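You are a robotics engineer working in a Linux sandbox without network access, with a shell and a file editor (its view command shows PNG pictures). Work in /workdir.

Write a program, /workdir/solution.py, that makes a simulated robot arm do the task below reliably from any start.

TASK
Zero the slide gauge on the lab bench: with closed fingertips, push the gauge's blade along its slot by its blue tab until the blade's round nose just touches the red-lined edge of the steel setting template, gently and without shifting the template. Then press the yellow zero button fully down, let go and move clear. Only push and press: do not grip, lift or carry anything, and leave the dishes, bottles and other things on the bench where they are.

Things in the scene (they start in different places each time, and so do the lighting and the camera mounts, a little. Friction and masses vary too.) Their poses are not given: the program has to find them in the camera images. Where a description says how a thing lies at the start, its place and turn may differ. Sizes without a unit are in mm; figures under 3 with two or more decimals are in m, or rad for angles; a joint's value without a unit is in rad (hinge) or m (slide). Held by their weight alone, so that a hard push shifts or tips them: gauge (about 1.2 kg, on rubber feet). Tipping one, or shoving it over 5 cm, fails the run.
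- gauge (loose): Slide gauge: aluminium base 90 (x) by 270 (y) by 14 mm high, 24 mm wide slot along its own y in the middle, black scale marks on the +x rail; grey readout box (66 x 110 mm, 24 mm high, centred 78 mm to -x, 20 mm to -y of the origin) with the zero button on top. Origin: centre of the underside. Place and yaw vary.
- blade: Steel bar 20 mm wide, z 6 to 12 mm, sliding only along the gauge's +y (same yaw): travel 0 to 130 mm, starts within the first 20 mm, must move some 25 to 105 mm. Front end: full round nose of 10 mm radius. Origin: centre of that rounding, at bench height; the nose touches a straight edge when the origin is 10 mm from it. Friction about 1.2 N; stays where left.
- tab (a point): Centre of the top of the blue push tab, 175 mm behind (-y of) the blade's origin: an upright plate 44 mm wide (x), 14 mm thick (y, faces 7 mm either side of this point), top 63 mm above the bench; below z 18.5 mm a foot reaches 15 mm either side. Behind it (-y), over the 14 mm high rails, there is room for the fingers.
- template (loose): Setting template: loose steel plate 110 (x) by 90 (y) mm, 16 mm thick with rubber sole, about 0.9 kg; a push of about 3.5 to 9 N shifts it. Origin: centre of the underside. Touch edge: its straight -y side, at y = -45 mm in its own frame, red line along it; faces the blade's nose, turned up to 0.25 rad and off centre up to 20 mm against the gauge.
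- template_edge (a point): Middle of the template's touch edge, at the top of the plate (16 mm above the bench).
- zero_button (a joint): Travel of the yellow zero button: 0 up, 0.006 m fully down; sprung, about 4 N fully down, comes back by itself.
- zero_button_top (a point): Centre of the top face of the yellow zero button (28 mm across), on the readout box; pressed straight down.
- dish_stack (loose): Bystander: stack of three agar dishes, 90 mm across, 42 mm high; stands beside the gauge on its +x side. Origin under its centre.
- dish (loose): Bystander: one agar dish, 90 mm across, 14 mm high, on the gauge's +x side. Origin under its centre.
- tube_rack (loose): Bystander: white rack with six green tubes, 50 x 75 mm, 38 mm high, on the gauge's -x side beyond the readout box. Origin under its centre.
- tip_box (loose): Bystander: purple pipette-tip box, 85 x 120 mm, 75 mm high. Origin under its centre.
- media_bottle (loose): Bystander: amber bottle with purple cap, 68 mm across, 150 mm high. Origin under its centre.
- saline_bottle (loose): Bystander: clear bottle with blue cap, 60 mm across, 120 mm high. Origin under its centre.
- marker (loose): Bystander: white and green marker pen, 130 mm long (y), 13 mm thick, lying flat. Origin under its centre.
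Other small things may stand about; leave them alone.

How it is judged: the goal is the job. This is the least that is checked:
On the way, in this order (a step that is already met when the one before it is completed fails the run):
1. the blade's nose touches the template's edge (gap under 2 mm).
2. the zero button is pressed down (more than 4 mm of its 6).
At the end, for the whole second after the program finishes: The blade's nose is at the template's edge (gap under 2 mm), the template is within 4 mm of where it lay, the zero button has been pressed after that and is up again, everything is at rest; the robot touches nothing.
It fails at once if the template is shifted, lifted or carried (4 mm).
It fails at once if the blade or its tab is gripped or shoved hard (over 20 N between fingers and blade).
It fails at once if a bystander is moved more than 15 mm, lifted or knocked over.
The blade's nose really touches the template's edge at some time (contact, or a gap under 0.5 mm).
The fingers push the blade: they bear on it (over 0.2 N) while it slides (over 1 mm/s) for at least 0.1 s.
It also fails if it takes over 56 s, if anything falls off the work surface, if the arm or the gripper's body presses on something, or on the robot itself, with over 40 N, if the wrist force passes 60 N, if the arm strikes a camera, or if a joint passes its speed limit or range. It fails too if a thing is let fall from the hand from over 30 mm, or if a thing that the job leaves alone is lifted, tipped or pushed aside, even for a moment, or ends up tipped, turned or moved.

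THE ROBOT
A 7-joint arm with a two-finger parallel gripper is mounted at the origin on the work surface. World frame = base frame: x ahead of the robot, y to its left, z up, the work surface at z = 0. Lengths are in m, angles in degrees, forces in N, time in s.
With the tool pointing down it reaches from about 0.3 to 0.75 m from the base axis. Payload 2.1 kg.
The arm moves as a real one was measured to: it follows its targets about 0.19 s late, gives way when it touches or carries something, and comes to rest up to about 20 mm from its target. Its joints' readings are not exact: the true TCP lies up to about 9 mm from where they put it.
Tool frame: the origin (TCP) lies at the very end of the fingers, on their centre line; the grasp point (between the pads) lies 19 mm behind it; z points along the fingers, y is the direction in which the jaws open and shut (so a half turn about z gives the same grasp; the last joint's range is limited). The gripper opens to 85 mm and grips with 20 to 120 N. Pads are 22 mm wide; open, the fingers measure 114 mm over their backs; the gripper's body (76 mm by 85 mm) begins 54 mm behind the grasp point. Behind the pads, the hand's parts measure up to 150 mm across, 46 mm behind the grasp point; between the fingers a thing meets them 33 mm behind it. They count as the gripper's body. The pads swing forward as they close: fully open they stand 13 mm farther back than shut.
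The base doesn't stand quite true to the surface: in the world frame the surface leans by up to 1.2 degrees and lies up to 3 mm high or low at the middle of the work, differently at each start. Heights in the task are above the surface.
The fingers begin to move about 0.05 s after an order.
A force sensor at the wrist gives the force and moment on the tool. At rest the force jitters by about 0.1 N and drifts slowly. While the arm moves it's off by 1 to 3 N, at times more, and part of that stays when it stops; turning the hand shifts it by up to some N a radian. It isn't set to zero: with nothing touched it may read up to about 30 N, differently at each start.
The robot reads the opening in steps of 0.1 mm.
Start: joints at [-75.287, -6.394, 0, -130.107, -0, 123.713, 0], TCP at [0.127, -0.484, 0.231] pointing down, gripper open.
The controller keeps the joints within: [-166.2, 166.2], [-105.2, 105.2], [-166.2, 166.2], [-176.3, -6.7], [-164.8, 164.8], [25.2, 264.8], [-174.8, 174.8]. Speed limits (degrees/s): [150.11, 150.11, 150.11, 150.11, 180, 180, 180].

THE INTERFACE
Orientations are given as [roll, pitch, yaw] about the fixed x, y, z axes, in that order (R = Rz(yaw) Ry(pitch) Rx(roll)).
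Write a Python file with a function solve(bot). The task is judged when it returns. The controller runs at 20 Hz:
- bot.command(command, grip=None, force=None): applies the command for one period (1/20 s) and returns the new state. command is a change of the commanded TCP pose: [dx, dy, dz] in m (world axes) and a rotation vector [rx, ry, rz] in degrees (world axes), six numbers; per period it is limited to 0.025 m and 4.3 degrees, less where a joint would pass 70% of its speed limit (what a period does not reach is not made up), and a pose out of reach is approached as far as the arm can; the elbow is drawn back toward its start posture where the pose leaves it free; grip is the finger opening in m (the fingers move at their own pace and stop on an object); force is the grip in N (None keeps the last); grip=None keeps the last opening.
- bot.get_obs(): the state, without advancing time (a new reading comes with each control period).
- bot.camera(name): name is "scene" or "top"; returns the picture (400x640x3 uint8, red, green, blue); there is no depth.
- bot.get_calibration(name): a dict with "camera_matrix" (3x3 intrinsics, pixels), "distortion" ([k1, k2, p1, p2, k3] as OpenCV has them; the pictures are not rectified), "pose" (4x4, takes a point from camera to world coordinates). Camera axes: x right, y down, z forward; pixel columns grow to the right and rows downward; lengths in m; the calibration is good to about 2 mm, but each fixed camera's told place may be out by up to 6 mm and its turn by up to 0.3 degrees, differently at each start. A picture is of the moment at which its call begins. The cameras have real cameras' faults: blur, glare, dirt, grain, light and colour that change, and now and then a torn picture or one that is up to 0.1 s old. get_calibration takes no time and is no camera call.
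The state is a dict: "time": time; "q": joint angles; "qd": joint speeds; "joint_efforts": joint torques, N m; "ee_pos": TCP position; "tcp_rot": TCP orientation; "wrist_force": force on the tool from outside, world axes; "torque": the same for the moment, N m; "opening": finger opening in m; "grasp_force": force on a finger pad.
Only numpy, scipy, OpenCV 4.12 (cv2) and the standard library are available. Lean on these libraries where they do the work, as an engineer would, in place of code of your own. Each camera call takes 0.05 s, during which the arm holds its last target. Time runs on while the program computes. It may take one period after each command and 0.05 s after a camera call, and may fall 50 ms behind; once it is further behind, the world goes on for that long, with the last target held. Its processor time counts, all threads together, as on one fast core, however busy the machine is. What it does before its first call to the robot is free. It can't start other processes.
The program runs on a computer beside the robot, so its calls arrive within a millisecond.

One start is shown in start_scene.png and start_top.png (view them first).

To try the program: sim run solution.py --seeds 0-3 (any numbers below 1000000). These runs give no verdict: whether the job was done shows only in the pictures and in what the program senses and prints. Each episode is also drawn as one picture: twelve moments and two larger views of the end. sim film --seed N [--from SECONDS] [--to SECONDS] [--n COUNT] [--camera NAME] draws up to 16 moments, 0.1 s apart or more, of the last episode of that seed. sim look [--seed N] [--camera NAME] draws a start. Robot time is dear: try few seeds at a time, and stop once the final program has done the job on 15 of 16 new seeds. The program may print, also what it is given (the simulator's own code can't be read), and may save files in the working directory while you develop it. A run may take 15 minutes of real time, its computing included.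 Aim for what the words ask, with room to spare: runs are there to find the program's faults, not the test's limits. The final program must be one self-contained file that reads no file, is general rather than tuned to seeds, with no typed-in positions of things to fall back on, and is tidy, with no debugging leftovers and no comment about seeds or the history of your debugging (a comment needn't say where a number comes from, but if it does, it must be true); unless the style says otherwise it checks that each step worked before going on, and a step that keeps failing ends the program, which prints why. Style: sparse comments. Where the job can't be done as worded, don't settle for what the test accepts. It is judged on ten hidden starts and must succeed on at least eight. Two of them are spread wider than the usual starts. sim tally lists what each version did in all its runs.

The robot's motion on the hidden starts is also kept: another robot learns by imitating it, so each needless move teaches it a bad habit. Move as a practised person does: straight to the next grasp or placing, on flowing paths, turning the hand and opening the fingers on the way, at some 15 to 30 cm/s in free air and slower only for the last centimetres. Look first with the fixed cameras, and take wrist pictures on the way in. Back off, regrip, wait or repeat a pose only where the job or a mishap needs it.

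View /workdir/start_scene.png

View /workdir/start_top.png

```bash
cd /workdir; ls -la; sim --help; sim run --help; sim look --help; sim film --help; nproc; python3 -c "import cv2,scipy,numpy;print(cv2.__version__,scipy.__version__,numpy.__version__)"; python3 -c "import matplotlib"
```

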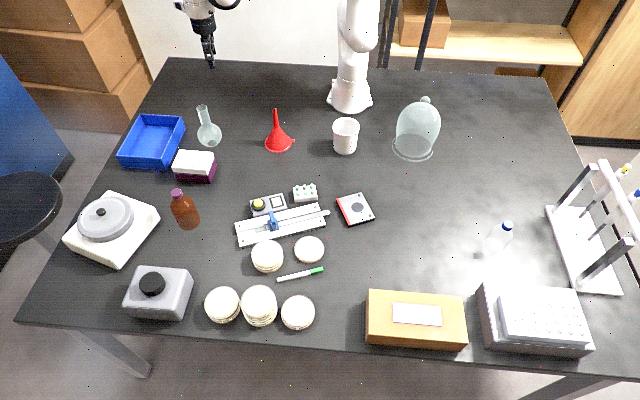

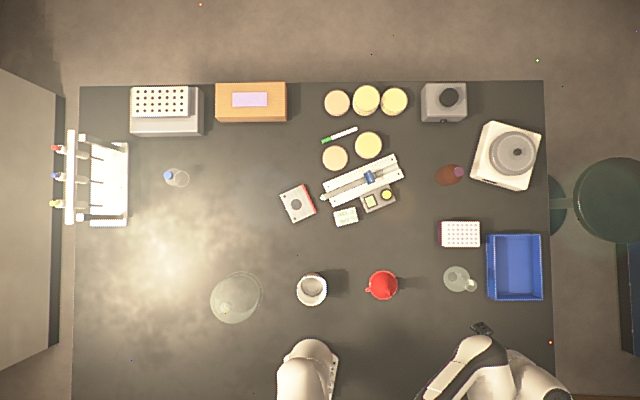

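```text
total 788
drwxr-xr-x  3 agent agent   4096 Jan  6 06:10 .
drwxr-xr-x 23 root  root    4096 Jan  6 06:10 ..
drwxr-xr-x  2 agent agent   4096 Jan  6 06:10 pics
-rw-r--r--  1 agent agent 469595 Jan  1  1970 start_scene.png
-rw-r--r--  1 agent agent 323035 Jan  1  1970 start_top.png
usage: sim [-h] {run,look,film,tally} ...

positional arguments:
  {run,look,film,tally}

options:
  -h, --help            show this help message and exit
usage: sim run [-h] [--seeds SEEDS] [--film] program

positional arguments:
  program

options:
  -h, --help     show this help message and exit
  --seeds SEEDS
  --film
usage: sim look [-h] [--seed SEED] [--camera CAMERA]

options:
  -h, --help       show this help message and exit
  --seed SEED
  --camera CAMERA
usage: sim film [-h] [--seed SEED] [--from START] [--to STOP] [--n N]
                [--camera CAMERA]

options:
  -h, --help       show this help message and exit
  --seed SEED
  --from START
  --to STOP
  --n N
  --camera CAMERA
4
4.12.0 1.16.1 2.3.5
Traceback (most recent call last):
  File "<string>", line 1, in <module>
    import matplotlib
ModuleNotFoundError: No module named 'matplotlib'
```

```bash
cd /workdir; ls pics; python3 -c "
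import cv2,numpy as np
a=cv2.imread('start_scene.png')[170:290,215:395];b=cv2.imread('start_top.png')[125:245,255:435]
cv2.imwrite('z.png',np.vstack([cv2.resize(x,None,fx=6,fy=6,interpolation=cv2.INTER_CUBIC) for x in (a,b)]))"; time sim look --seed 1; time sim look --seed 2 --camera top; ls pics; sim tally
```

View /workdir/z.png

```text
picture: /workdir/pics/look_1.png
picture: /workdir/pics/look_2.png
look_1.png
look_2.png
no runs yet

real	0m8.871s
user	0m0.070s
sys	0m0.019s

real	0m7.435s
user	0m0.064s
sys	0m0.027s
```

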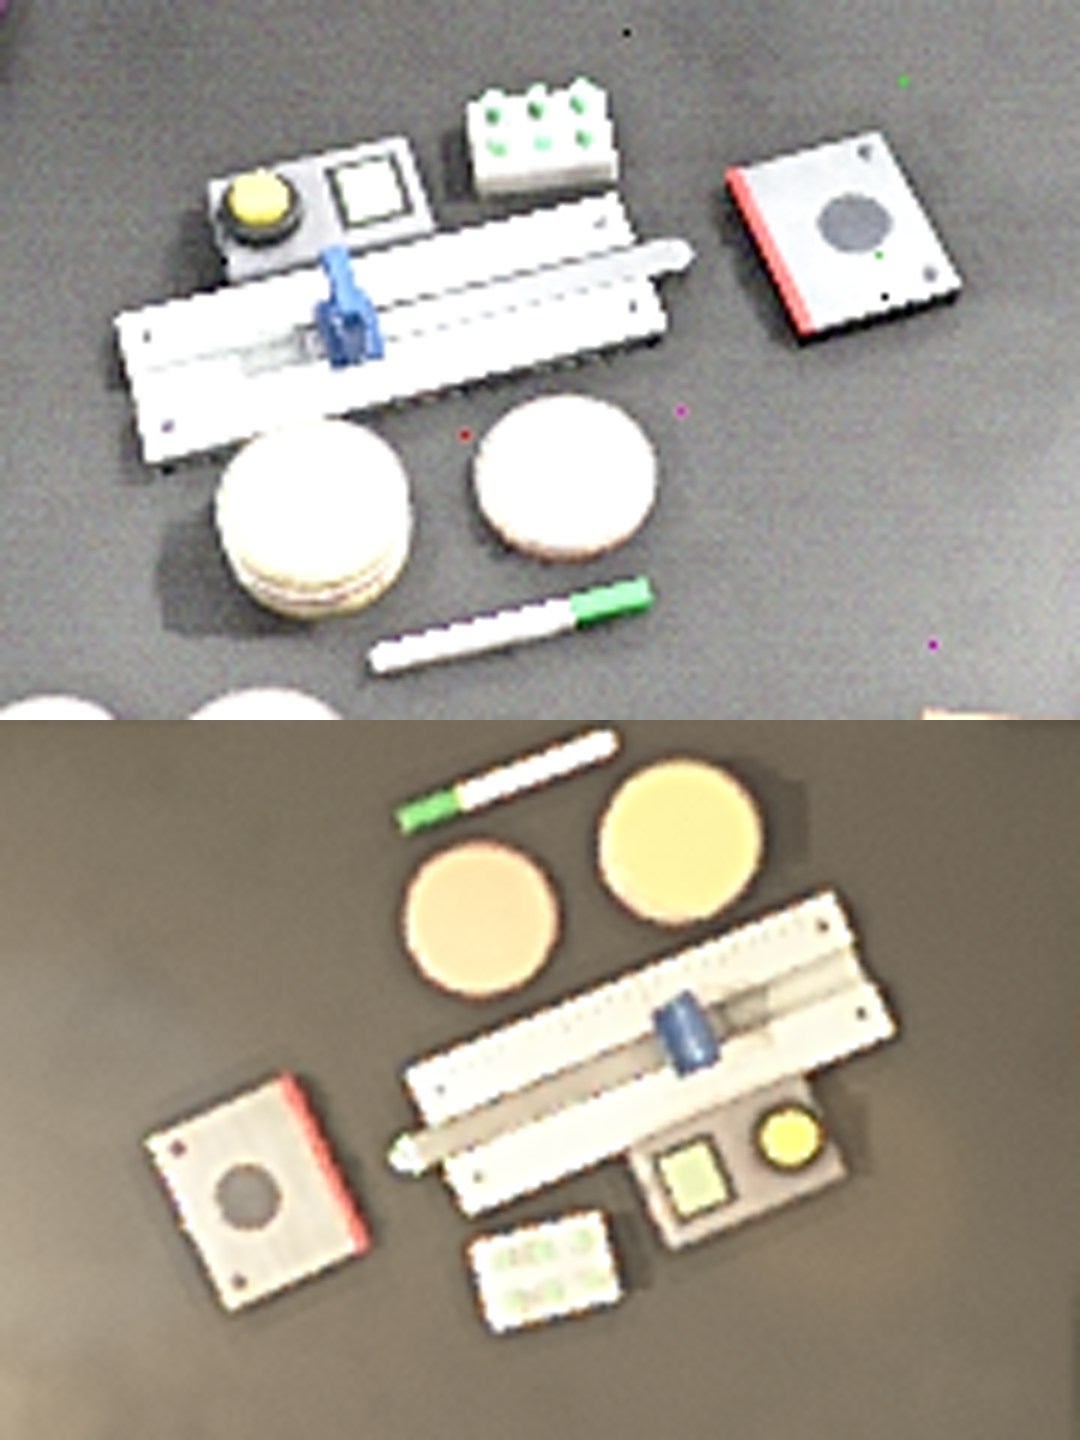

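View /workdir/pics/look_1.png

View /workdir/pics/look_2.png

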